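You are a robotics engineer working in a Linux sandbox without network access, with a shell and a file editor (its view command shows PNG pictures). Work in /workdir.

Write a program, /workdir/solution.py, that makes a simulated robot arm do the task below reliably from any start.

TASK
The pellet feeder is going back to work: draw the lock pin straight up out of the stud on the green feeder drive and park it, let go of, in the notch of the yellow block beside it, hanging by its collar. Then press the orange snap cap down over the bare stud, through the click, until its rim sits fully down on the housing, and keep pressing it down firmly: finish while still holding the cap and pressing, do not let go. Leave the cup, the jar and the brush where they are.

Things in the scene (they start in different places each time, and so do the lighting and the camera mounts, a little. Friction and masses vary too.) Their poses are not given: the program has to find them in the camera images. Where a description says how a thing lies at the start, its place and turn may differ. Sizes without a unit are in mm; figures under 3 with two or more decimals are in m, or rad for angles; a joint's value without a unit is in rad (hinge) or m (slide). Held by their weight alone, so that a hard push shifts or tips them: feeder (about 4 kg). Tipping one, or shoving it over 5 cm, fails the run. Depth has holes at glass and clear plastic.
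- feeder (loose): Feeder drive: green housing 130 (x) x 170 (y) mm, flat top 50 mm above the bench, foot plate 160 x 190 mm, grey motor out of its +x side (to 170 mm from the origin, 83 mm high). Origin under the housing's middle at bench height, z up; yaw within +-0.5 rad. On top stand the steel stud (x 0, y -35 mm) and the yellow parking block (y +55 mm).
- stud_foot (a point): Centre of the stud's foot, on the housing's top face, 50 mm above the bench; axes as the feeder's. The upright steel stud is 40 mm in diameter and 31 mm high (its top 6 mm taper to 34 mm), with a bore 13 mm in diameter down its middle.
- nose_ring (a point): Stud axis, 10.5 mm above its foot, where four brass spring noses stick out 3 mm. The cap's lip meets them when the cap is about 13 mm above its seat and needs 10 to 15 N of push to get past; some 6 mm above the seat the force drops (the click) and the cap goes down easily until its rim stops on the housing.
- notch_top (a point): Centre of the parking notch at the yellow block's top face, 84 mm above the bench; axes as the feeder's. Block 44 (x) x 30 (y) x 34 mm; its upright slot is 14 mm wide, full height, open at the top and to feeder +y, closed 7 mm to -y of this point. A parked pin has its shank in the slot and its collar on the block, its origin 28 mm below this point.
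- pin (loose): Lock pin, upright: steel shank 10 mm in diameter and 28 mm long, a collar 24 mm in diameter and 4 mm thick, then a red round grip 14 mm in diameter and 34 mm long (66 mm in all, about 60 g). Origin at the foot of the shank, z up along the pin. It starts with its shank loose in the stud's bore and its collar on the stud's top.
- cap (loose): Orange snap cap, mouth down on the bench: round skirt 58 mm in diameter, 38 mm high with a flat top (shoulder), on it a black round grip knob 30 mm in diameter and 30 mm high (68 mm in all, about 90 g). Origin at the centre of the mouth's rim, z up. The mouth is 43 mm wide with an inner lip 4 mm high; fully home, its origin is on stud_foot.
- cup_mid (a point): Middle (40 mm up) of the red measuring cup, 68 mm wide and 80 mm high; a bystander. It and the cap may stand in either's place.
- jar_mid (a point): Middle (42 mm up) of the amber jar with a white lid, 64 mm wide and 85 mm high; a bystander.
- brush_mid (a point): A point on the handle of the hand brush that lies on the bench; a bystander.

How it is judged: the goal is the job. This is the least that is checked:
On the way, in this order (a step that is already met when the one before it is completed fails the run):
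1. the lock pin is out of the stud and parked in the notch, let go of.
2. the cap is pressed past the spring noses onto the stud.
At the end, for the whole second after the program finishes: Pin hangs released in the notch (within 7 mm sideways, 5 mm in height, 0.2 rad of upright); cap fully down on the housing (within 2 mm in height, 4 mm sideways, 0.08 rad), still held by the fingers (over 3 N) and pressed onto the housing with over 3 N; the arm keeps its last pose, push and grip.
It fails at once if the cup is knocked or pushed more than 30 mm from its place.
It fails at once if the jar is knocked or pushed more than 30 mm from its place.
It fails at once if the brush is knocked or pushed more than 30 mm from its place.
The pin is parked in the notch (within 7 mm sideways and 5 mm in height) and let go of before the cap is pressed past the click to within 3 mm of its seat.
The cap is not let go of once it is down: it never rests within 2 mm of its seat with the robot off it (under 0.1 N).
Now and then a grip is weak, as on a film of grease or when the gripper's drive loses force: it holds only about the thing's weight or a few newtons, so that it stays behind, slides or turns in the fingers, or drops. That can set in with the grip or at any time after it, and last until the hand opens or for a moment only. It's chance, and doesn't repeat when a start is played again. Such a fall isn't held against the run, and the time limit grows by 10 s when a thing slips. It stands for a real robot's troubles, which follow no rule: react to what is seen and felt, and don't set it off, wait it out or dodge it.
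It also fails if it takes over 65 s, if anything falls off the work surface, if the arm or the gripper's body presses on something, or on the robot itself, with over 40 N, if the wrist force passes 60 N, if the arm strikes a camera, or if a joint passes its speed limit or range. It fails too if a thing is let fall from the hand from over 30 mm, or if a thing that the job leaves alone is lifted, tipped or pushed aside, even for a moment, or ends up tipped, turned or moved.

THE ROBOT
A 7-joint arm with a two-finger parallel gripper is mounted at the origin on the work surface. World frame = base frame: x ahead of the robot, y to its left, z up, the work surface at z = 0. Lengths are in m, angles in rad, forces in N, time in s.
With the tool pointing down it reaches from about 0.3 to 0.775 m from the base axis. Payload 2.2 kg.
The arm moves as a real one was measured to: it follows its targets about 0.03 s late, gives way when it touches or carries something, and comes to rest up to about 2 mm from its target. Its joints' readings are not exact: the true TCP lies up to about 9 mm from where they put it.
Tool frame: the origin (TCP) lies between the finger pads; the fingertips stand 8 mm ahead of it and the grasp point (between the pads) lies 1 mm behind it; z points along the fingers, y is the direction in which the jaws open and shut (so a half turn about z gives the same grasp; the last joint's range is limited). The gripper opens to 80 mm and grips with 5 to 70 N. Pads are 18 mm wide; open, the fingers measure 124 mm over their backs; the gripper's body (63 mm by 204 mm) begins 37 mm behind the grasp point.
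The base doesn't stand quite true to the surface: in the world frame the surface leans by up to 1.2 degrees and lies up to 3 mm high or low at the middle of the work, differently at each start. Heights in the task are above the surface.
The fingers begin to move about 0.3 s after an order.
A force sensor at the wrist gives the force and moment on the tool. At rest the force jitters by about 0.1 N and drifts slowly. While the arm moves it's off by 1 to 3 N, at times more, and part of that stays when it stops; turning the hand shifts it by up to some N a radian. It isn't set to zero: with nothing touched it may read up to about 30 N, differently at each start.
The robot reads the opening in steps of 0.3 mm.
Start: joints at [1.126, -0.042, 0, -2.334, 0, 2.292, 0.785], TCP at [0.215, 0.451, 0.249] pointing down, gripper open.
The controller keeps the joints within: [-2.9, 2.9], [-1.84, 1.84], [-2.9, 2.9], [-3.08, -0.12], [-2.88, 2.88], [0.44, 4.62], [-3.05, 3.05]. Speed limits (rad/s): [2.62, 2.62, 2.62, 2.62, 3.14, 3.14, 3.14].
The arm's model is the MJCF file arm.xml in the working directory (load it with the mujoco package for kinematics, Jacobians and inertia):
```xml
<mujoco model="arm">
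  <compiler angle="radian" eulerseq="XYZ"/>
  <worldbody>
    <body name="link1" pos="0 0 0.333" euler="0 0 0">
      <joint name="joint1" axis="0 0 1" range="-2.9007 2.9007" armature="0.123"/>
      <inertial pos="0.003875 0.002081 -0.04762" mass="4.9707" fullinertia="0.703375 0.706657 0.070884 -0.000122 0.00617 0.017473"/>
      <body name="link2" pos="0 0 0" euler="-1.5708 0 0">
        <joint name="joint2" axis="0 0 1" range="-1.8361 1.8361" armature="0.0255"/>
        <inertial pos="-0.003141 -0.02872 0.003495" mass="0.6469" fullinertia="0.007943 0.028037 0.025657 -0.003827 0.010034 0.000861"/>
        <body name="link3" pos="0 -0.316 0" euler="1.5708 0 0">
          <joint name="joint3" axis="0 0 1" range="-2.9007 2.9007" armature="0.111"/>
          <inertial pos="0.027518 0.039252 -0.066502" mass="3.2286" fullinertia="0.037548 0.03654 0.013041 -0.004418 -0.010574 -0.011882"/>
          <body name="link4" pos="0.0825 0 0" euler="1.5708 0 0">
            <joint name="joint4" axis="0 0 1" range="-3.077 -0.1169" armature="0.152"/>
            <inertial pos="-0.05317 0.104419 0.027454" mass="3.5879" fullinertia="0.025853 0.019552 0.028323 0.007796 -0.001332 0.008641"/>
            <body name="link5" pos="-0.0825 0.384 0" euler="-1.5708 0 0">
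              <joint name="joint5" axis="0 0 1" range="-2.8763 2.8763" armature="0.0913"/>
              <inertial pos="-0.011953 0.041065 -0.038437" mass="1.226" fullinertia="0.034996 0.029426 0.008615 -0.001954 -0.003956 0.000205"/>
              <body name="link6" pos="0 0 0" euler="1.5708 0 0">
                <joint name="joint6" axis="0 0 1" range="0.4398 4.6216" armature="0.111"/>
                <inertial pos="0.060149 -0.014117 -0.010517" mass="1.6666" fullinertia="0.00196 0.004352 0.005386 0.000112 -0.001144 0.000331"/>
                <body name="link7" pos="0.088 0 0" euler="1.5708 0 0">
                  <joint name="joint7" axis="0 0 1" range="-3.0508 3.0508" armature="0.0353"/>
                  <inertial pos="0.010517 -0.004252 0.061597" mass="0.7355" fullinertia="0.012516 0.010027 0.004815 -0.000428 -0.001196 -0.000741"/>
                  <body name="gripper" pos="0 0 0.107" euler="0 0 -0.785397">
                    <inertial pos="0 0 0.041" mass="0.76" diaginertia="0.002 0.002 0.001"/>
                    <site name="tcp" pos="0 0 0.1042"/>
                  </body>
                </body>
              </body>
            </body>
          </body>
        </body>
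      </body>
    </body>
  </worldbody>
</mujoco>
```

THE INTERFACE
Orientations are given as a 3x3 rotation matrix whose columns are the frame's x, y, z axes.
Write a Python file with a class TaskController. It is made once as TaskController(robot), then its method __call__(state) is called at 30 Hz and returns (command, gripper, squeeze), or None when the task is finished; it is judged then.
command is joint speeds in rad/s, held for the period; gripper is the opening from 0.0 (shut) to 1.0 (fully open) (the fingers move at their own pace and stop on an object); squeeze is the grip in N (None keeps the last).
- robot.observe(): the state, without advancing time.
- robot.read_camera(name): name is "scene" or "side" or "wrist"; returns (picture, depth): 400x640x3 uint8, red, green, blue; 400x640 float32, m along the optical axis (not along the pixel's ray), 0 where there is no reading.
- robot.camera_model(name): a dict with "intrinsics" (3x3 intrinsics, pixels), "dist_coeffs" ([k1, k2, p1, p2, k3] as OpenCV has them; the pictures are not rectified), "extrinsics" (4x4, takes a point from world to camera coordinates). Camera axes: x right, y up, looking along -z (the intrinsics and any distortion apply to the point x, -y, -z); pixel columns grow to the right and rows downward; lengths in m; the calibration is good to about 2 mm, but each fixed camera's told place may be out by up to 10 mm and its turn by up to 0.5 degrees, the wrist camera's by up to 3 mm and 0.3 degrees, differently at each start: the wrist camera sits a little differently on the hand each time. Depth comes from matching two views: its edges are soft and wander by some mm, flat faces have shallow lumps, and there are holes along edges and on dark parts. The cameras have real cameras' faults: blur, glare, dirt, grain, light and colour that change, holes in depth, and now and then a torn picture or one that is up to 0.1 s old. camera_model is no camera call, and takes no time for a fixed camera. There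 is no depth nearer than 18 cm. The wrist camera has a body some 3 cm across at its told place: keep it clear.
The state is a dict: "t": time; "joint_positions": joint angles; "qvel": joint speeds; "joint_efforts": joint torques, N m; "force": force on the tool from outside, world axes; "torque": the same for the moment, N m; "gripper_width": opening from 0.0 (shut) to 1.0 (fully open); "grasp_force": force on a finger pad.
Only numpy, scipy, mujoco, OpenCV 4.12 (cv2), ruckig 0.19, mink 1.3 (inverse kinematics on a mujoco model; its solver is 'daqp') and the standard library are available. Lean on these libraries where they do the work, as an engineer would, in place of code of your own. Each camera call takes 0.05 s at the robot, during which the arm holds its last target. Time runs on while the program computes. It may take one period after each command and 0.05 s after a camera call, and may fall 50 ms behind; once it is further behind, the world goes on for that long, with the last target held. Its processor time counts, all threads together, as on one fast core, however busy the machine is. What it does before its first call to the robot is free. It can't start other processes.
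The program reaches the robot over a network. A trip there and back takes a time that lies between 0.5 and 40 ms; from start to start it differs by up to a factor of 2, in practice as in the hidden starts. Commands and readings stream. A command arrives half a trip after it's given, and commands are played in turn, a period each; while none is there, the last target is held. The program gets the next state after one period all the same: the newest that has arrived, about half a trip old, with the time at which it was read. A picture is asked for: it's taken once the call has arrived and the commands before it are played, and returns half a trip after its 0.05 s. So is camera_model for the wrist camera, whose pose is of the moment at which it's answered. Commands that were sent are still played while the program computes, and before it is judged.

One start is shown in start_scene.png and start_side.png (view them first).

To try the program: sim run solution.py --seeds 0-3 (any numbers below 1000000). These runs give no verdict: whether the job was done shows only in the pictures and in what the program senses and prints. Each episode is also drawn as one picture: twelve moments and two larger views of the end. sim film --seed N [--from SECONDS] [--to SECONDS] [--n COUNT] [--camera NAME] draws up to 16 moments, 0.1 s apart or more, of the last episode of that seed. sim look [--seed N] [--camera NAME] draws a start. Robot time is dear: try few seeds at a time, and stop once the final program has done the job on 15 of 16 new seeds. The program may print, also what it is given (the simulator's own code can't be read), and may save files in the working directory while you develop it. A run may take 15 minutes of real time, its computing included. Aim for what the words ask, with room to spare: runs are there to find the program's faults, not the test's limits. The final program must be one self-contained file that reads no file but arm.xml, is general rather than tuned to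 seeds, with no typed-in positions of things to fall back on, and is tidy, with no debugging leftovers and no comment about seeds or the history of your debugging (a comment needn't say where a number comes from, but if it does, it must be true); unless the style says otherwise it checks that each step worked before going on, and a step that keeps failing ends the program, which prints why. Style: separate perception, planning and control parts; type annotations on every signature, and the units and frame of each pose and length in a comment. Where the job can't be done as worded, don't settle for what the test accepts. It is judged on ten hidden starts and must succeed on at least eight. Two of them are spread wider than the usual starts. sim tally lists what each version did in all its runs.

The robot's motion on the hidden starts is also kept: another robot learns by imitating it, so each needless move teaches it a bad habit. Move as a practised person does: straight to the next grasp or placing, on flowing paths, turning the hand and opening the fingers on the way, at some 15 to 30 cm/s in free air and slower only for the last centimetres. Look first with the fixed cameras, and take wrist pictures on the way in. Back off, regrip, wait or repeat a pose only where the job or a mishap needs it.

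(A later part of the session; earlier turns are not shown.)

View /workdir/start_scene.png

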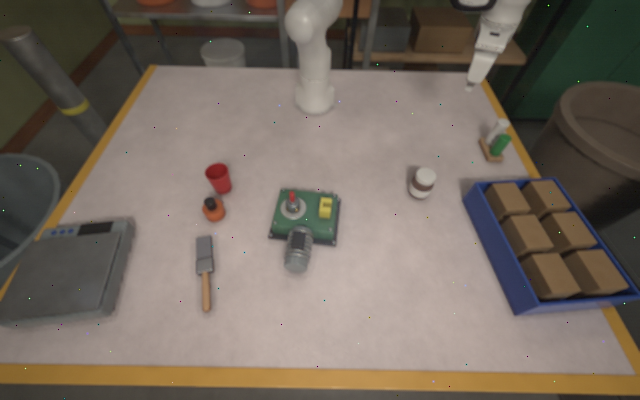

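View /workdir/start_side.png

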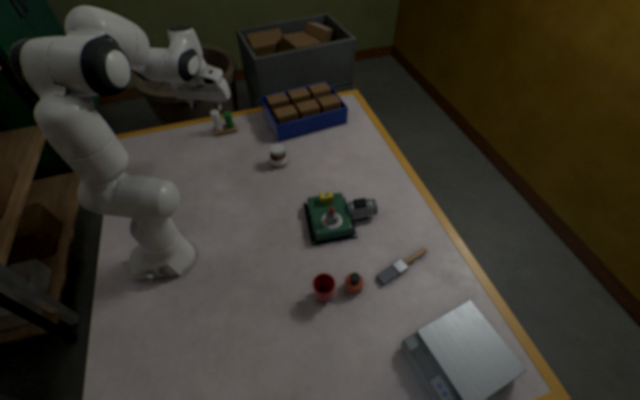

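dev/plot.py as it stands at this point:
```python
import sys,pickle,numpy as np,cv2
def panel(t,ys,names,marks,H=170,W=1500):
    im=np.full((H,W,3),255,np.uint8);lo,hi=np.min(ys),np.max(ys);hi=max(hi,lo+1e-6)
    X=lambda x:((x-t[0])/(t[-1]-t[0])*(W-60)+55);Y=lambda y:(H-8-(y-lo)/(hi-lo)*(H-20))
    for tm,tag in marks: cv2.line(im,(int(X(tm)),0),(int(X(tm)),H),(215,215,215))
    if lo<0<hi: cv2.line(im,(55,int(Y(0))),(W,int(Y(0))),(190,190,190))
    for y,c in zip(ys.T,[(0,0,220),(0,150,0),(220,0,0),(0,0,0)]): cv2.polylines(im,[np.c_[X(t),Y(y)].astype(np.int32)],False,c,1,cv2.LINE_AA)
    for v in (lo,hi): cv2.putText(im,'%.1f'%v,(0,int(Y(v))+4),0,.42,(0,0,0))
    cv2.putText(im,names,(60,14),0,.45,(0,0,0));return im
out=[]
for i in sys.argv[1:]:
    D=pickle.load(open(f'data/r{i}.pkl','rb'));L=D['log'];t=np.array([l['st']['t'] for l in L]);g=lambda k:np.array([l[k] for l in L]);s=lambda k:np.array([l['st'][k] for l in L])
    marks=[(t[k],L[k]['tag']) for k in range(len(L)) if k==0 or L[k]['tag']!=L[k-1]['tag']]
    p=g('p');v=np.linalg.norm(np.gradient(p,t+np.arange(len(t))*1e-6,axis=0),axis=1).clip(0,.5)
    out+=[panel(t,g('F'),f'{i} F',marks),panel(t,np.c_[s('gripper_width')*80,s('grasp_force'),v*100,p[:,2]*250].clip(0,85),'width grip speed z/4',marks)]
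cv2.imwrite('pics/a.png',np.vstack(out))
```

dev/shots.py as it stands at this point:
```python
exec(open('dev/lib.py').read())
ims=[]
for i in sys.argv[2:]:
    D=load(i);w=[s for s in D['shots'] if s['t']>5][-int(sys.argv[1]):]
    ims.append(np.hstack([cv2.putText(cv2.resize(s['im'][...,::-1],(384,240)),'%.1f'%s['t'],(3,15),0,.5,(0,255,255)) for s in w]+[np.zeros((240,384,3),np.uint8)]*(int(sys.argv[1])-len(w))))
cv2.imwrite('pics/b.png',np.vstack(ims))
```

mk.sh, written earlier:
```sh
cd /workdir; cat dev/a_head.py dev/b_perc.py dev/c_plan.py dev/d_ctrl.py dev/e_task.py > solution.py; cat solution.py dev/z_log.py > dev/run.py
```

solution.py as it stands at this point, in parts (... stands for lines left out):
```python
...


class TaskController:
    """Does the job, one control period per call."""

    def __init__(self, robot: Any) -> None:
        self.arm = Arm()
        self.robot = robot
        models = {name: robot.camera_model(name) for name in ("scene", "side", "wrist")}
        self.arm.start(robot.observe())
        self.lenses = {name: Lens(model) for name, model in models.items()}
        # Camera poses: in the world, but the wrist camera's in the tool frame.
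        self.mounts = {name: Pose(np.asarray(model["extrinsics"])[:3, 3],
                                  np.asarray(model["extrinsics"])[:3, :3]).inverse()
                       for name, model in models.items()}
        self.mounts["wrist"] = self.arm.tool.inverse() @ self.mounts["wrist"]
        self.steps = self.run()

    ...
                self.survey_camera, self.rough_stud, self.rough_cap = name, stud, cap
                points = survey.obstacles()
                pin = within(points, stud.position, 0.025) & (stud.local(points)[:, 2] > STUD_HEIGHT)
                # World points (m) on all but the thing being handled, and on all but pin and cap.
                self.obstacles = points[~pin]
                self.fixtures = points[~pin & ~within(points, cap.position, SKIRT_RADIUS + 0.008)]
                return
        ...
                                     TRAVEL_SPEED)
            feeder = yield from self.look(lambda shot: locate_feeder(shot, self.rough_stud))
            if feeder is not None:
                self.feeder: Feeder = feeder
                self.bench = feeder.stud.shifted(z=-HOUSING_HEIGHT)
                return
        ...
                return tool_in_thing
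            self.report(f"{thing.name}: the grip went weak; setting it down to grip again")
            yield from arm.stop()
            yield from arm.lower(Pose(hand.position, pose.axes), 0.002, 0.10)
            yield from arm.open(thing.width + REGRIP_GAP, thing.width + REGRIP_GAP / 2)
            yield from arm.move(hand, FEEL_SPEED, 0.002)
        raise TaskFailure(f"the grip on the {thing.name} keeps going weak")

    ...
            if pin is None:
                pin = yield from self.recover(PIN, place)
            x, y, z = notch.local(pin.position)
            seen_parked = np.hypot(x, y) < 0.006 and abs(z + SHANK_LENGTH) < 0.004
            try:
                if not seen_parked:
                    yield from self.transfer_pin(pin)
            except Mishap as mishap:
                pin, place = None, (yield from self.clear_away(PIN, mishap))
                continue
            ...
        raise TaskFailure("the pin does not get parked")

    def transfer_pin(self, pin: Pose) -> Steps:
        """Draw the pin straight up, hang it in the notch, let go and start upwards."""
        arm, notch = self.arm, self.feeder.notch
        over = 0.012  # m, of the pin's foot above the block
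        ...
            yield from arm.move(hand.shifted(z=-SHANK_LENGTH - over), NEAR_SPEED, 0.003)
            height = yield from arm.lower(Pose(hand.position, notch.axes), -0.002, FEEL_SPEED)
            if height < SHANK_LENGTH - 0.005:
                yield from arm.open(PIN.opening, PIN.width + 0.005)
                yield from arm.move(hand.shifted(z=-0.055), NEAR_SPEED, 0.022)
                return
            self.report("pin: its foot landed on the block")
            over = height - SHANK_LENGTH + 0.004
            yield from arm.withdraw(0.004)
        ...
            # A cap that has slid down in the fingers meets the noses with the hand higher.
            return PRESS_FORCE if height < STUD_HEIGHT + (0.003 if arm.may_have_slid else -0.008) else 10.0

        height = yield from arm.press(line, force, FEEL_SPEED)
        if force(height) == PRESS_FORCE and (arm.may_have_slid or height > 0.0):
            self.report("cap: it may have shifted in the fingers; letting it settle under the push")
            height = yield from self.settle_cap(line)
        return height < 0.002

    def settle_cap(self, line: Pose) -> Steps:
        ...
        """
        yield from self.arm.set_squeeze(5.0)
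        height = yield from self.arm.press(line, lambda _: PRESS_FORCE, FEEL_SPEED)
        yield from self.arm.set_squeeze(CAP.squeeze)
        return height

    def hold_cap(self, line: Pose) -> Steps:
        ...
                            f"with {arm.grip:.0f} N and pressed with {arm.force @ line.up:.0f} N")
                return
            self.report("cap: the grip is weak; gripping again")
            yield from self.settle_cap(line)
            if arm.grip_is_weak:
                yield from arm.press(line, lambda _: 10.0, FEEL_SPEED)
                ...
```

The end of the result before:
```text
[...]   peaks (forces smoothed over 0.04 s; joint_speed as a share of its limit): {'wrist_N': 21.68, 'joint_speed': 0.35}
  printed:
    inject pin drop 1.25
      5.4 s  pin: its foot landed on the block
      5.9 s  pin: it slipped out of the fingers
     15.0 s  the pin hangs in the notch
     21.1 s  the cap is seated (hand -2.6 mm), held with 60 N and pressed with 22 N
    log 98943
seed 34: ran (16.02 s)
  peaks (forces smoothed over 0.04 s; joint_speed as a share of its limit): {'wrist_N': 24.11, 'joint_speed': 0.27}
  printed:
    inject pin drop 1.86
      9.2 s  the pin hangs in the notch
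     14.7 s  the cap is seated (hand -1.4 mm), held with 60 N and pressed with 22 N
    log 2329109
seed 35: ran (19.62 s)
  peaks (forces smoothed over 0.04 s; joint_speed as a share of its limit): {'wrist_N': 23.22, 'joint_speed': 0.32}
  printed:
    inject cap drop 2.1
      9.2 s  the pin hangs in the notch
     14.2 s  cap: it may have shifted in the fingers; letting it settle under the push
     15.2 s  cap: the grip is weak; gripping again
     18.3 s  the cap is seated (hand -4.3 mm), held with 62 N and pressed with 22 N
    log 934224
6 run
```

```bash
cd /workdir; python dev/plot.py 350430 98943 934224 651590; python dev/shots.py 5 98943; ls -t pics | grep film | head -6
```

View /workdir/pics/a.png

View /workdir/pics/b.png

```text
film_56_35.png
film_56_34.png
film_56_33.png
film_56_32.png
film_56_31.png
film_56_30.png
```

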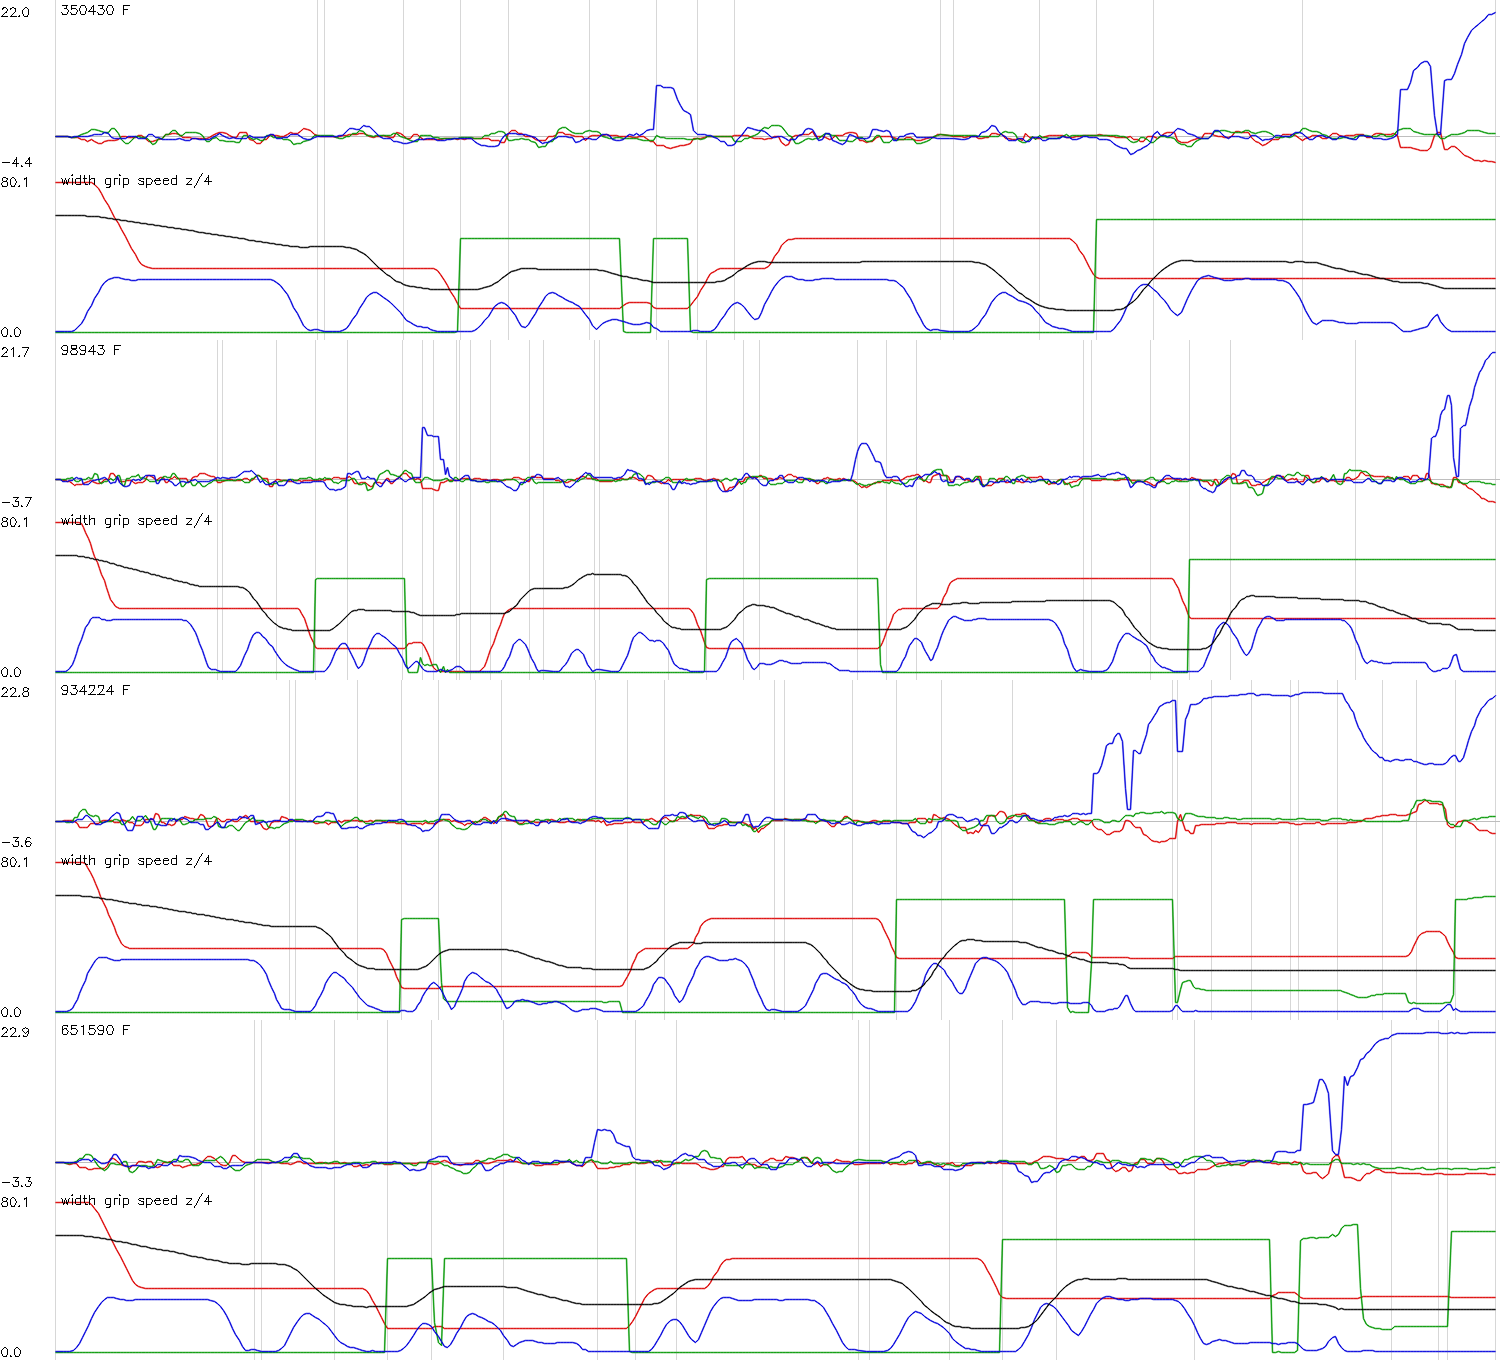

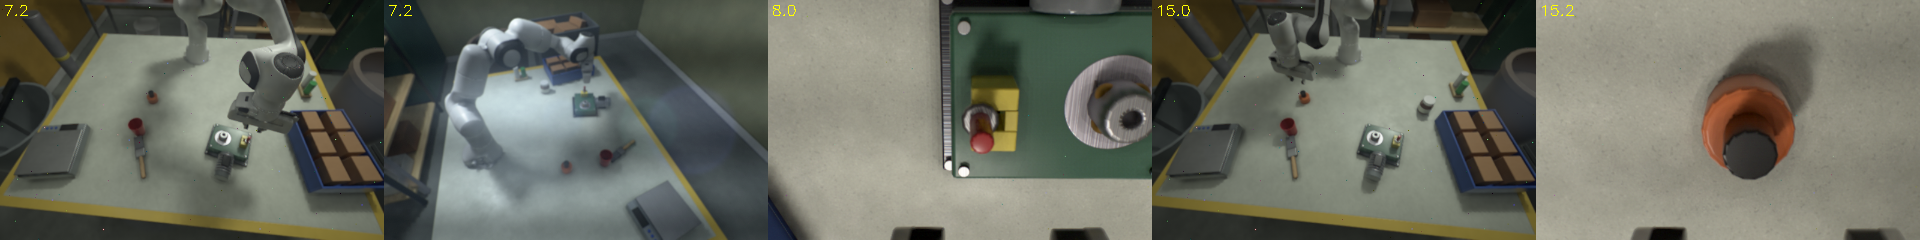

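```bash
cd /workdir; python - <<'E'
s=open('dev/e_task.py').read()
s=s.replace('''            yield from arm.lower(Pose(hand.position, pose.axes), 0.002, 0.10)
            yield from arm.open(thing.width + REGRIP_GAP, thing.width + REGRIP_GAP / 2)
''','''            height = yield from arm.lower(Pose(hand.position, pose.axes), 0.002, 0.10)
            yield from arm.open(thing.width + REGRIP_GAP, thing.width + REGRIP_GAP / 2)
            if height > 0.022:
                raise Mishap("it did not go back into its place")
''')
s=s.replace('''            seen_parked = np.hypot(x, y) < 0.006 and abs(z + SHANK_LENGTH) < 0.004
            try:
                if not seen_parked:
                    yield from self.transfer_pin(pin)
''','''            seen_parked = np.hypot(x, y) < 0.0055 and abs(z + SHANK_LENGTH) < 0.004
            try:
                if not seen_parked and not (yield from self.transfer_pin(pin)):
                    pin = yield from self.look(lambda shot: refine_pin(shot, parked))
                    place = notch.position
                    continue
''')
s=s.replace('''        """Draw the pin straight up, hang it in the notch, let go and start upwards."""''','''        """Draw the pin straight up, hang it in the notch, let go and rise.

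        Returns whether all felt as it should; if not, it ends at rest for a look.
        """''')
s=s.replace('''                yield from arm.open(PIN.opening, PIN.width + 0.005)
                yield from arm.move(hand.shifted(z=-0.055), NEAR_SPEED, 0.022)
                return
''','''                sure = abs(height) < 0.003 and not arm.may_have_slid
                yield from arm.open(PIN.opening, PIN.width + 0.005)
                yield from arm.move(hand.shifted(z=-0.055), NEAR_SPEED, 0.022 if sure else 0.0)
                return sure
''')
s=s.replace('''        height = yield from arm.press(line, force, FEEL_SPEED)
''','''        self.tips_on_shoulder = False
        height = yield from arm.press(line, force, FEEL_SPEED)
''').replace('''        yield from self.arm.set_squeeze(CAP.squeeze)
''','''        self.tips_on_shoulder = True
        yield from self.arm.set_squeeze(CAP.squeeze)
''').replace('''            yield from self.settle_cap(line)
            if arm.grip_is_weak:''','''            if not self.tips_on_shoulder:
                yield from self.settle_cap(line)
            if arm.grip_is_weak:''')
s=s.replace('''    """Does the job, one control period per call."""

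''','''    """Does the job, one control period per call."""

    survey_camera: str  # the fixed camera that gave the rough poses
    rough_stud: Pose
    rough_cap: Pose
    fixtures: Array  # world points (m) on all that stands on the bench, but for pin and cap
    obstacles: Array  # the same, with whichever of pin and cap is not being handled
    feeder: Feeder  # as the wrist camera measured it
    bench: Pose  # on the bench under the stud, with the feeder's axes
    shot: Shot  # the latest wrist picture
    tips_on_shoulder: bool  # the fingertips press on the cap

''').replace("                # World points (m) on all but the thing being handled, and on all but pin and cap.\n","").replace("self.feeder: Feeder = feeder","self.feeder = feeder")
open('dev/e_task.py','w').write(s)
E
sh dev/mk.sh; awk 'length>105{print FILENAME": "FNR": "length}' solution.py; wc -l solution.py; sed -n '/^# Control/,$p' solution.py
```

```text
solution.py: 766: 107
solution.py: 1321: 106
solution.py: 1405: 107
1442 solution.py
# Control
# ======================================================================================

STIFFNESS = 2000.0  # N/m, about how the arm gives way along the tool
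BUMP_FORCE = 12.0  # N; more than this in free air is a collision


class Arm:
    """Follows a Path with joint speeds, and keeps what the arm senses."""

    def __init__(self) -> None:
        self.model = mujoco.MjModel.from_xml_path("arm.xml")
        self.data = mujoco.MjData(self.model)
        self.target = mink.Configuration(self.model)  # the start plus all speeds sent
        self.tool_task = mink.FrameTask("tcp", "site", position_cost=1.0, orientation_cost=0.3)
        self.elbow_task = mink.PostureTask(self.model, cost=[0, 0, 0.01, 0, 0, 0, 0], gain=0.05)
        self.elbow_task.set_target(np.zeros(7))
        self.limits = [mink.ConfigurationLimit(self.model, min_distance_from_limits=0.03),
                       mink.VelocityLimit(self.model, {f"joint{i}": 2.0 for i in range(1, 8)})]
        self.forces: deque[Array] = deque(maxlen=3)  # N, world axes, as read
        self.grips: deque[float] = deque(maxlen=2)  # N, on a pad
        self.places: deque[Array] = deque(maxlen=4)  # m, the TCP's latest positions
        self.opening, self.squeeze = FULL_OPENING, 20.0  # the orders to the fingers, m and N
        self.held_width: Optional[float] = None  # m, of the thing that should be in the hand
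        self.may_have_slid = False  # the grip has been weak since the fingers closed

    def start(self, state: State) -> None:
        self.target.update(np.array(state["joint_positions"]))
        self.force_zero = np.array(state["force"])  # N
        self.sense(state)
        self.path = Path(self.tool)

    def tool_at(self, joints: Array) -> Pose:
        self.data.qpos[:] = joints
        mujoco.mj_kinematics(self.model, self.data)
        site = self.data.site("tcp")
        return Pose(site.xpos.copy(), site.xmat.reshape(3, 3).copy())

    def sense(self, state: State) -> None:
        self.time = float(state["t"])  # s
        self.tool = self.tool_at(state["joint_positions"])
        self.width = float(state["gripper_width"]) * FULL_OPENING  # m
        self.grips.append(float(state["grasp_force"]))
        self.forces.append(np.array(state["force"]))
        self.places.append(self.tool.position)

    def command(self) -> tuple[Array, float, float]:
        """Advance the path one period; joint speeds (rad/s), opening (0 to 1) and squeeze (N)."""
        self.path.advance()
        return self.solve(self.target, self.path.pose()), self.opening / FULL_OPENING, self.squeeze

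    def solve(self, joints: mink.Configuration, tool: Pose) -> Array:
        """Step `joints` for one period towards the tool pose; returns their speeds (rad/s)."""
        self.tool_task.set_target(mink.SE3.from_rotation_and_translation(
            mink.SO3.from_matrix(tool.axes), tool.position))
        speeds = mink.solve_ik(joints, [self.tool_task, self.elbow_task], PERIOD, "daqp",
                               damping=1e-8, limits=self.limits)
        joints.integrate_inplace(speeds, PERIOD)
        return speeds

    def can_follow(self, route: list[Pose]) -> bool:
        """Whether the joints can take the tool through these poses, well inside their range."""
        joints, path = mink.Configuration(self.model, self.target.q), Path(self.path.pose())
        for goal in route:
            path.add(goal, 0.4)
            while path.legs:
                path.advance()
                wanted = path.pose()
                self.solve(joints, wanted)
                error = wanted.inverse() @ self.tool_at(joints.q)
                if (np.linalg.norm(error.position) > 0.002 or np.trace(error.axes) < 2.999
                        or joints.q[3] > -0.4 or joints.q[5] < 0.9
                        or self.data.body("link6").xpos[2] < 0.12):
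                    return False
        return True

    @property
    def force(self) -> Array:
        """The contact force on the tool, N, world axes."""
        return np.median(self.forces, axis=0) - self.force_zero

    @property
    def speed(self) -> float:
        """The TCP's, m/s."""
        return float(np.linalg.norm(self.places[-1] - self.places[0])) / (3 * PERIOD)

    @property
    def grip(self) -> float:
        """The force on a finger pad, N."""
        return max(self.grips)

    @property
    def grip_is_weak(self) -> bool:
        return self.grip < 0.7 * self.squeeze

    def check_held(self) -> None:
        if self.held_width is None:
            return
        self.may_have_slid |= self.grips[-1] < 0.7 * self.squeeze
        if self.width < self.held_width - 0.004:
            self.held_width = None
            raise Mishap("it slipped out of the fingers")

    def move(self, goal: Pose, speed: float, blend: float = 0.0,
             stop: Callable[[], bool] = lambda: False) -> Steps:
        """Move through free air at `speed` (m/s), until `blend` (m) is left for the next move.

        Returns False if it ended early because `stop` said so.
        """
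        self.path.add(goal, speed)
        while self.path.distance_left() > blend:
            yield
            self.check_held()
            if np.linalg.norm(self.force) > BUMP_FORCE:
                raise Mishap("the hand bumped into something")
            self.force_zero = self.force_zero + 0.05 * self.force
            if stop():
                return False
        return True

    def stop(self) -> Steps:
        """Come to rest."""
        if self.path.legs:
            self.path.brake()
        while self.path.legs:
            yield

    def settle(self) -> Steps:
        """Let the arm catch up with its path, as a sharp wrist picture needs."""
        for tick in range(12):
            if tick >= 2 and self.speed < 0.012:
                return
            yield

    def close(self, thing: Thing) -> Steps:
        """Grip the thing, which is between the fingers."""
        self.opening, self.squeeze, touching = 0.0, thing.squeeze, 0
        for _ in range(45):
            touching += self.grip > 1.0 and abs(self.width - thing.width) < 0.003
            if touching >= (4 if self.grip_is_weak else 1):
                self.held_width, self.may_have_slid = thing.width, False
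                return
            if self.width < thing.width - 0.004:
                break
            yield
        raise Mishap("the fingers did not close on it")

    def open(self, opening: float, clear: float) -> Steps:
        """Order an `opening` (m) and wait until the fingers are `clear` (m) apart."""
        self.opening, self.held_width = opening, None
        for _ in range(60):
            if self.width > clear:
                return
            yield
        raise TaskFailure("the fingers do not open")

    def set_squeeze(self, squeeze: float) -> Steps:
        """Change the grip's force (N), and wait until it follows or clearly does not."""
        self.squeeze = squeeze
        for _ in range(15):
            if abs(self.grip - squeeze) < 3.0:
                return
            yield

    def relax(self, up: Array) -> None:
        """Take out the push that the arm gives against the direction `up`."""
        goal = self.path.goal
        sag = float((self.tool.position - goal.position) @ up)
        self.path.add(Pose(goal.position + max(sag - 0.0005, 0.0) * up, goal.axes), 0.05)

    def withdraw(self, lift: float) -> Steps:
        """Go straight up by `lift` (m) from where the tool is, out of any contact."""
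        yield from self.stop()
        self.path.add(Pose(self.tool.position, self.path.goal.axes).raised(lift), 0.18)
        while self.path.distance_left() > 0.1 * lift + 1e-4:
            yield

    def push_step(self, line: Pose, speed: float) -> None:
        """One period of moving down the z axis of `line` at `speed` (m/s).

        In free air it steers the TCP onto the line; in contact it yields to sideways forces.
        """
        force = self.force @ line.axes
        side = float(np.hypot(force[0], force[1]))
        step = np.zeros(3)
        if side > 2.5:
            step[:2] = force[:2] / side * min(0.002 * (side - 2.5), 0.015) * PERIOD
        elif force[2] < 2.5 and not self.path.legs:
            step[:2] = -0.12 * np.clip(line.local(self.tool.position)[:2], -0.0015, 0.0015)
        step[2] = -speed * PERIOD
        self.path.nudge(line.axes @ step)

    def lower(self, line: Pose, floor: float, speed: float) -> Steps:
        """Go down `line` until something is touched or the TCP is at the height `floor` (m).

        It slows from `speed` (m/s) near the origin of `line`. Returns the TCP's last height (m).
        """
        rate, height = 0.0, self.tool_height(line)
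        while self.force @ line.up < 4.0 and height > floor:
            rate = min(rate + 0.5 * PERIOD, speed, 0.018 + 6.0 * max(height - 0.004, 0.0))
            self.push_step(line, rate)
            yield
            self.check_held()
            height = self.tool_height(line)
        self.relax(line.up)
        return height

    def tool_height(self, frame: Pose) -> float:
        """The TCP's z (m) in `frame`."""
        return float(frame.local(self.tool.position)[2])

    def press(self, line: Pose, force: Callable[[float], float], speed: float) -> Steps:
        """Go down `line` at up to `speed` (m/s) until the tool stands still under a force.

        `force` gives that force (N) for the TCP's height (m) in `line`. Returns the last height.
        """
        rate, steady = 0.0, 0
        for _ in range(int(6.0 / PERIOD)):
            height, push = self.tool_height(line), float(self.force @ line.up)
            shortfall = force(height) - push
            steady = steady + 1 if abs(shortfall) < 2.5 and self.speed < 0.004 else 0
            if steady >= 4:
                return height
            if height < -0.025:
                break
            wanted = speed if push < 2.0 else np.clip(4.5 * shortfall / STIFFNESS, -0.02, speed)
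            rate = min(rate + 0.4 * PERIOD, wanted)
            self.push_step(line, rate)
            yield
            self.check_held()
        raise Mishap("the push met no steady support")


# ======================================================================================
# Task
# ======================================================================================

TRIES = 6
TRAVEL_SPEED, NEAR_SPEED, FEEL_SPEED = 0.28, 0.18, 0.05  # m/s
PRESS_FORCE = 23.0  # N: well over what the noses need, and the push that is held at the end
CAP_VIEW_HEIGHT = 0.15  # m, of the TCP over the bench for the wrist picture of the cap
REGRIP_GAP = 0.013  # m by which the jaws open to renew a grip; they still cover the cap's shoulder

# Where to lower a thing (x, y in m, feeder axes, from its place): the aim first, then the places
# to try if it lands on an edge. The pin's aim is a little off the slot's closed end.
PIN_AIMS = 0.001 * np.array([(0, 2), (0, 4.5), (2.5, 4), (-2.5, 4), (5.5, 4), (-5.5, 4)])
CAP_AIMS = 0.001 * np.array([(0, 0), (5, 0), (-5, 0), (0, 4), (0, -4)])


class TaskController:
    """Does the job, one control period per call."""

    survey_camera: str  # the fixed camera that gave the rough poses
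    rough_stud: Pose
    rough_cap: Pose
    fixtures: Array  # world points (m) on all that stands on the bench, but for pin and cap
    obstacles: Array  # the same, with whichever of pin and cap is not being handled
    feeder: Feeder  # as the wrist camera measured it
    bench: Pose  # on the bench under the stud, with the feeder's axes
    shot: Shot  # the latest wrist picture
    tips_on_shoulder: bool  # the fingertips press on the cap

    def __init__(self, robot: Any) -> None:
        self.arm = Arm()
        self.robot = robot
        models = {name: robot.camera_model(name) for name in ("scene", "side", "wrist")}
        self.arm.start(robot.observe())
        self.lenses = {name: Lens(model) for name, model in models.items()}
        # Camera poses: in the world, but the wrist camera's in the tool frame.
        self.mounts = {name: Pose(np.asarray(model["extrinsics"])[:3, 3],
                                  np.asarray(model["extrinsics"])[:3, :3]).inverse()
                       for name, model in models.items()}
        self.mounts["wrist"] = self.arm.tool.inverse() @ self.mounts["wrist"]
        self.steps = self.run()

    def __call__(self, state: State) -> Optional[tuple[Array, float, float]]:
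        self.arm.sense(state)
        try:
            next(self.steps)
        except StopIteration:
            return None
        except (TaskFailure, Mishap) as failure:
            self.report(f"giving up: {failure}")
            return None
        return self.arm.command()

    def report(self, text: str) -> None:
        print(f"{self.arm.time:5.1f} s  {text}")

    def run(self) -> Steps:
        self.survey_bench()
        yield from self.park_pin()
        yield from self.seat_cap()

    # ---- Looking ----

    def shoot(self, name: str) -> Shot:
        picture, depth = self.robot.read_camera(name)
        camera = self.mounts[name]
        if name == "wrist":
            camera = self.arm.tool_at(self.robot.observe()["joint_positions"]) @ camera
        return Shot(picture, depth, self.lenses[name], camera)

    def look(self, find: Callable[[Shot], Any]) -> Steps:
        """What `find` makes of a new wrist picture, `self.shot`; a spoilt one is taken again."""
        yield from self.arm.settle()
        for _ in range(3):
            self.shot = self.shoot("wrist")
            found = find(self.shot)
            if found is not None:
                return found
            yield
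        return None

    def survey_bench(self) -> None:
        """Find the feeder, the cap and what stands in the way, with a fixed camera."""
        for name in ("scene", "side") * 3:
            survey = Survey(self.shoot(name))
            stud, cap = survey.find_stud(), survey.find_cap()
            if stud is not None and cap is not None:
                self.survey_camera, self.rough_stud, self.rough_cap = name, stud, cap
                points = survey.obstacles()
                pin = within(points, stud.position, 0.025) & (stud.local(points)[:, 2] > STUD_HEIGHT)
                self.obstacles = points[~pin]
                self.fixtures = points[~pin & ~within(points, cap.position, SKIRT_RADIUS + 0.008)]
                return
        raise TaskFailure("the fixed cameras do not show the feeder and the cap")

    def view_feeder(self) -> Steps:
        """Go over the feeder and measure it."""
        for ahead, height in ((0.0, 0.135), (0.015, 0.17)):
            yield from self.arm.move(hand_over(self.rough_stud.shifted(ahead, 0.008), height),
                                     TRAVEL_SPEED)
            feeder = yield from self.look(lambda shot: locate_feeder(shot, self.rough_stud))
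            if feeder is not None:
                self.feeder = feeder
                self.bench = feeder.stud.shifted(z=-HOUSING_HEIGHT)
                return
        raise TaskFailure("the wrist camera cannot make out the stud and the block")

    def search(self, thing: Thing, last_place: Array) -> Steps:
        """Find a thing that was last at `last_place` (m); returns a Sighting from above it."""
        def view(place: Array) -> Steps:
            over = view_over(self.bench, place)
            if not self.arm.can_follow([over]):
                return None
            yield from self.arm.move(over, TRAVEL_SPEED)
            return (yield from self.look(lambda shot: locate_fallen(shot, thing)))

        while self.arm.path.legs:
            yield
        strays = [place for name in ("scene", "side")
                  for place in Survey(self.shoot(name)).find_strays(thing, self.obstacles)]
        strays.sort(key=lambda place: float(np.linalg.norm(place - last_place)))
        near = [place for place in strays if np.linalg.norm((place - last_place)[:2]) < 0.2]
        around = [last_place + [x, y, 0.0] for x, y in ((0, 0.13), (-0.11, 0), (0, -0.13), (0.11, 0))]
        for place in near[:1] + [last_place] + (near[1:] + strays[len(near):])[:2] + around:
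            sighting = yield from view(place)
            if sighting is None:
                continue
            middle = sighting.pose.apply([0.0, 0.0, 0.035])
            if np.linalg.norm((middle - place)[:2]) > 0.05:
                sighting = (yield from view(middle)) or sighting
            return sighting
        raise TaskFailure(f"the {thing.name} is nowhere to be seen")

    # ---- Handling ----

    def take(self, thing: Thing, pose: Pose, lift: float, speed: float, blend: float) -> Steps:
        """Grip an upright thing and lift it by `lift` (m), all but the last `blend` (m).

        Returns the tool's pose in the thing's frame.
        """
        arm, hand = self.arm, hand_over(pose, thing.grasp_height)
        yield from self.reach(hand)
        for _ in range(TRIES):
            yield from arm.close(thing)
            tool_in_thing = pose.inverse() @ arm.tool
            if (yield from arm.move(hand.shifted(z=-lift), speed, blend, lambda: arm.grip_is_weak)):
                return tool_in_thing
            self.report(f"{thing.name}: the grip went weak; setting it down to grip again")
            yield from arm.stop()
            height = yield from arm.lower(Pose(hand.position, pose.axes), 0.002, 0.10)
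            yield from arm.open(thing.width + REGRIP_GAP, thing.width + REGRIP_GAP / 2)
            if height > 0.022:
                raise Mishap("it did not go back into its place")
            yield from arm.move(hand, FEEL_SPEED, 0.002)
        raise TaskFailure(f"the grip on the {thing.name} keeps going weak")

    def reach(self, hand: Pose) -> Steps:
        """Come down on a thing from above; ends just early enough for the fingers' delay."""
        arm = self.arm
        aside = np.linalg.norm(hand.local(arm.path.goal.position)[:2])
        turn = Rotation.from_matrix(hand.axes.T @ arm.path.goal.axes).magnitude()
        if aside > 0.035 or turn > 0.3:
            yield from arm.move(hand.raised(arm.path.goal.position[2] - hand.position[2]),
                                TRAVEL_SPEED, 0.015)
        yield from arm.move(hand.shifted(z=-0.008), NEAR_SPEED, 0.015)
        yield from arm.move(hand, 0.04, stop=lambda: arm.path.time_left() < 0.32)

    def clear_away(self, thing: Thing, mishap: Mishap) -> Steps:
        """After a mishap: get clear, with an empty hand. Returns the thing's likely place (m)."""
        arm = self.arm
        self.report(f"{thing.name}: {mishap}")
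        place = arm.tool.position
        if arm.held_width is None:
            arm.opening = thing.opening
            yield from arm.stop()
            yield from arm.open(thing.opening, min(arm.width + 0.01, thing.opening - 0.004))
        yield from arm.withdraw(max(SWING_HEIGHT - arm.tool_height(self.bench), 0.02))
        spots = free_spots(self.bench, self.obstacles, place)
        if arm.held_width is None or not spots:
            return place
        hand = hand_over(spots[0], thing.grasp_height)
        try:
            yield from arm.move(hand_over(spots[0], SWING_HEIGHT), TRAVEL_SPEED, 0.02)
            yield from arm.move(hand.raised(0.03), NEAR_SPEED, 0.005)
            yield from arm.lower(Pose(hand.position, spots[0].axes), -0.01, FEEL_SPEED)
            yield from arm.open(thing.opening, thing.width + 0.010)
        except Mishap as another:
            if arm.held_width is not None:
                raise
            return (yield from self.clear_away(thing, another))
        yield from arm.withdraw(0.09)
        return spots[0].position

    def recover(self, thing: Thing, place: Array) -> Steps:
        """Find a thing that was last near `place` (m) and, if it fell over, stand it up.

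        Returns its upright pose, turned for a grasp.
        """
        for _ in range(TRIES):
            sighting = yield from self.search(thing, place)
            if sighting.pose.up @ self.bench.up > np.cos(0.17):
                middle = sighting.pose.apply([0.0, 0.0, 0.035])
                pose = face_for_grasp(thing, Pose(middle - 0.035 * self.bench.up, self.bench.axes),
                                      self.obstacles, self.bench.yaw)
                return (refine_pin if thing is PIN else refine_cap)(self.shot, pose) or pose
            self.report(f"{thing.name}: it has fallen over; standing it up")
            plan = plan_regrasp(thing, sighting, self.arm.path.goal, self.obstacles, self.bench,
                                self.arm.can_follow)
            if plan is None:
                raise TaskFailure(f"the {thing.name} lies where the hand cannot get hold of it")
            try:
                yield from self.regrasp(plan)
                place = plan.place.position
            except Mishap as mishap:
                place = yield from self.clear_away(thing, mishap)
        raise TaskFailure(f"the {thing.name} does not stay upright")

    def regrasp(self, plan: Regrasp) -> Steps:
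        """Carry out a plan that moves a fallen thing."""
        arm, grip = self.arm, plan.grip

        def follow(route: list[Pose], last_blend: float) -> Steps:
            for goal in route[:-1]:
                yield from arm.move(goal, TRAVEL_SPEED, 0.015)
            yield from arm.move(route[-1], NEAR_SPEED, last_blend)

        opening, arm.opening = arm.opening, grip.opening
        pick, put = plan.reach[-1], plan.carry[-1]
        yield from follow(plan.reach[:-1], 0.004)
        yield from arm.lower(pick @ TOOL_DOWN, 0.001, FEEL_SPEED)
        yield from arm.close(grip)
        yield from follow(plan.carry[:-1] + [put.raised(0.02)], 0.004)
        yield from arm.lower(Pose(put.position, self.bench.axes), -0.015, FEEL_SPEED)
        yield from arm.open(grip.opening, grip.opening - 0.004)
        landed = arm.path.goal.position[2] - put.position[2]
        yield from follow([plan.leave[0].raised(landed)] + plan.leave[1:], 0.0)
        arm.opening = opening

    # ---- The pin ----

    def park_pin(self) -> Steps:
        """Get the pin into the notch; ends over the cap."""
        self.arm.opening = PIN.opening
        yield from self.view_feeder()
        notch = self.feeder.notch
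        parked = notch.shifted(*PIN_AIMS[0], -SHANK_LENGTH)
        in_bore = self.feeder.stud.shifted(z=STUD_HEIGHT - SHANK_LENGTH)
        pin = refine_pin(self.shot, in_bore) or (yield from self.look(
            lambda shot: refine_pin(shot, in_bore)))
        place = in_bore.position
        for _ in range(TRIES):
            if pin is None:
                pin = yield from self.recover(PIN, place)
            x, y, z = notch.local(pin.position)
            seen_parked = np.hypot(x, y) < 0.0055 and abs(z + SHANK_LENGTH) < 0.004
            try:
                if not seen_parked and not (yield from self.transfer_pin(pin)):
                    pin = yield from self.look(lambda shot: refine_pin(shot, parked))
                    place = notch.position
                    continue
            except Mishap as mishap:
                pin, place = None, (yield from self.clear_away(PIN, mishap))
                continue
            self.rough_cap = face_for_grasp(CAP, self.rough_cap, self.fixtures, notch.yaw)
            self.arm.opening = CAP.opening
            yield from self.arm.move(hand_over(self.rough_cap, CAP_VIEW_HEIGHT), TRAVEL_SPEED)
            if seen_parked or any(Survey(self.shoot(self.survey_camera)).shows_parked_pin(self.rough_stud)
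                                  for _ in range(2)):
                self.report("the pin hangs in the notch")
                self.obstacles = np.vstack([self.fixtures, parked.apply(cylinder(*PIN.parts[0]))])
                return
            self.report("pin: it does not show in the notch; going back to look")
            self.arm.opening = PIN.opening
            pin, place = None, notch.position
        raise TaskFailure("the pin does not get parked")

    def transfer_pin(self, pin: Pose) -> Steps:
        """Draw the pin straight up, hang it in the notch, let go and rise.

        Returns whether all felt as it should; if not, it ends at rest for a look.
        """
        arm, notch = self.arm, self.feeder.notch
        over = 0.012  # m, of the pin's foot above the block
        if np.linalg.norm(self.feeder.stud.local(pin.position)[:2]) > 0.05:
            over += carry_height(pin.position, notch, 0.03, self.obstacles)
        tool_in_pin = yield from self.take(PIN, pin, over - notch.local(pin.position)[2], 0.15, 0.009)
        for aim in PIN_AIMS:
            hand = notch.shifted(*aim, -SHANK_LENGTH) @ tool_in_pin
            yield from arm.move(hand.shifted(z=-SHANK_LENGTH - over), NEAR_SPEED, 0.003)
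            height = yield from arm.lower(Pose(hand.position, notch.axes), -0.002, FEEL_SPEED)
            if height < SHANK_LENGTH - 0.005:
                sure = abs(height) < 0.003 and not arm.may_have_slid
                yield from arm.open(PIN.opening, PIN.width + 0.005)
                yield from arm.move(hand.shifted(z=-0.055), NEAR_SPEED, 0.022 if sure else 0.0)
                return sure
            self.report("pin: its foot landed on the block")
            over = height - SHANK_LENGTH + 0.004
            yield from arm.withdraw(0.004)
        raise Mishap("its foot does not find the slot")

    # ---- The cap ----

    def seat_cap(self) -> Steps:
        """Get the cap onto the stud, and end holding it and pressing it down."""
        cap = yield from self.look(lambda shot: locate_cap(shot, self.rough_cap))
        place = self.rough_cap.position
        for _ in range(TRIES):
            if cap is None:
                cap = yield from self.recover(CAP, place)
            try:
                line = yield from self.transfer_cap(cap)
            except Mishap as mishap:
                cap, place = None, (yield from self.clear_away(CAP, mishap))
                continue
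            yield from self.hold_cap(line)
            return
        raise TaskFailure("the cap does not get seated")

    def transfer_cap(self, cap: Pose) -> Steps:
        """Take the cap and press it home; returns the TCP's place then, with the feeder's axes."""
        arm, stud = self.arm, self.feeder.stud
        x, y, z = stud.local(cap.position)
        if np.hypot(x, y) < 0.005 and z < STUD_HEIGHT - 0.008:  # it has dropped onto the noses
            yield from self.reach(hand_over(cap, CAP.grasp_height))
            yield from arm.close(CAP)
            line = Pose(arm.tool.position - z * stud.up, stud.axes)
            if (yield from self.press_home(line)):
                return line
            raise Mishap("it does not go past the noses")
        over = 0.02 + max(STUD_HEIGHT, z,
                          carry_height(cap.position, stud, SKIRT_RADIUS + 0.02, self.obstacles))
        tool_in_cap = yield from self.take(CAP, cap, over - z, 0.25, min(0.04, (over - z) / 3))
        for aim in CAP_AIMS:
            hand = stud.shifted(*aim) @ tool_in_cap
            line = Pose(hand.position, stud.axes)
            yield from arm.move(hand.shifted(z=-over), TRAVEL_SPEED, 0.012)
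            if (yield from self.press_home(line)):
                return line
            self.report("cap: it stopped short of its seat")
            lift = max(STUD_HEIGHT - arm.tool_height(line), 0.0) + 0.008
            over = arm.tool_height(line) + lift
            yield from arm.withdraw(lift)
        raise Mishap("it does not go over the stud")

    def press_home(self, line: Pose) -> Steps:
        """Press the cap down `line`, gently until it is over the stud; returns whether it is seated."""
        arm = self.arm

        def force(height: float) -> float:
            # A cap that has slid down in the fingers meets the noses with the hand higher.
            return PRESS_FORCE if height < STUD_HEIGHT + (0.003 if arm.may_have_slid else -0.008) else 10.0

        self.tips_on_shoulder = False
        height = yield from arm.press(line, force, FEEL_SPEED)
        if force(height) == PRESS_FORCE and (arm.may_have_slid or height > 0.0):
            self.report("cap: it may have shifted in the fingers; letting it settle under the push")
            height = yield from self.settle_cap(line)
        return height < 0.002

    def settle_cap(self, line: Pose) -> Steps:
        """Press with a light grip for a moment; returns the TCP's height (m) in `line`.

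        The cap lies down flat, and the fingertips slide onto its shoulder: there their height
        tells the cap's, and they can press even with the jaws open.
        """
        yield from self.arm.set_squeeze(5.0)
        height = yield from self.arm.press(line, lambda _: PRESS_FORCE, FEEL_SPEED)
        self.tips_on_shoulder = True
        yield from self.arm.set_squeeze(CAP.squeeze)
        return height

    def hold_cap(self, line: Pose) -> Steps:
        """Make sure of the grip on the seated cap, without ever taking the push off it."""
        arm = self.arm
        for _ in range(TRIES):
            if not arm.grip_is_weak:
                self.report(f"the cap is seated (hand {1000 * arm.tool_height(line):+.1f} mm), held "
                            f"with {arm.grip:.0f} N and pressed with {arm.force @ line.up:.0f} N")
                return
            self.report("cap: the grip is weak; gripping again")
            if not self.tips_on_shoulder:
                yield from self.settle_cap(line)
            if arm.grip_is_weak:
                yield from arm.press(line, lambda _: 10.0, FEEL_SPEED)
                yield from arm.open(CAP.width + REGRIP_GAP, CAP.width + REGRIP_GAP / 2)
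                yield from arm.close(CAP)
                yield from arm.press(line, lambda _: PRESS_FORCE, FEEL_SPEED)
        raise TaskFailure("the grip on the seated cap keeps going weak")
```

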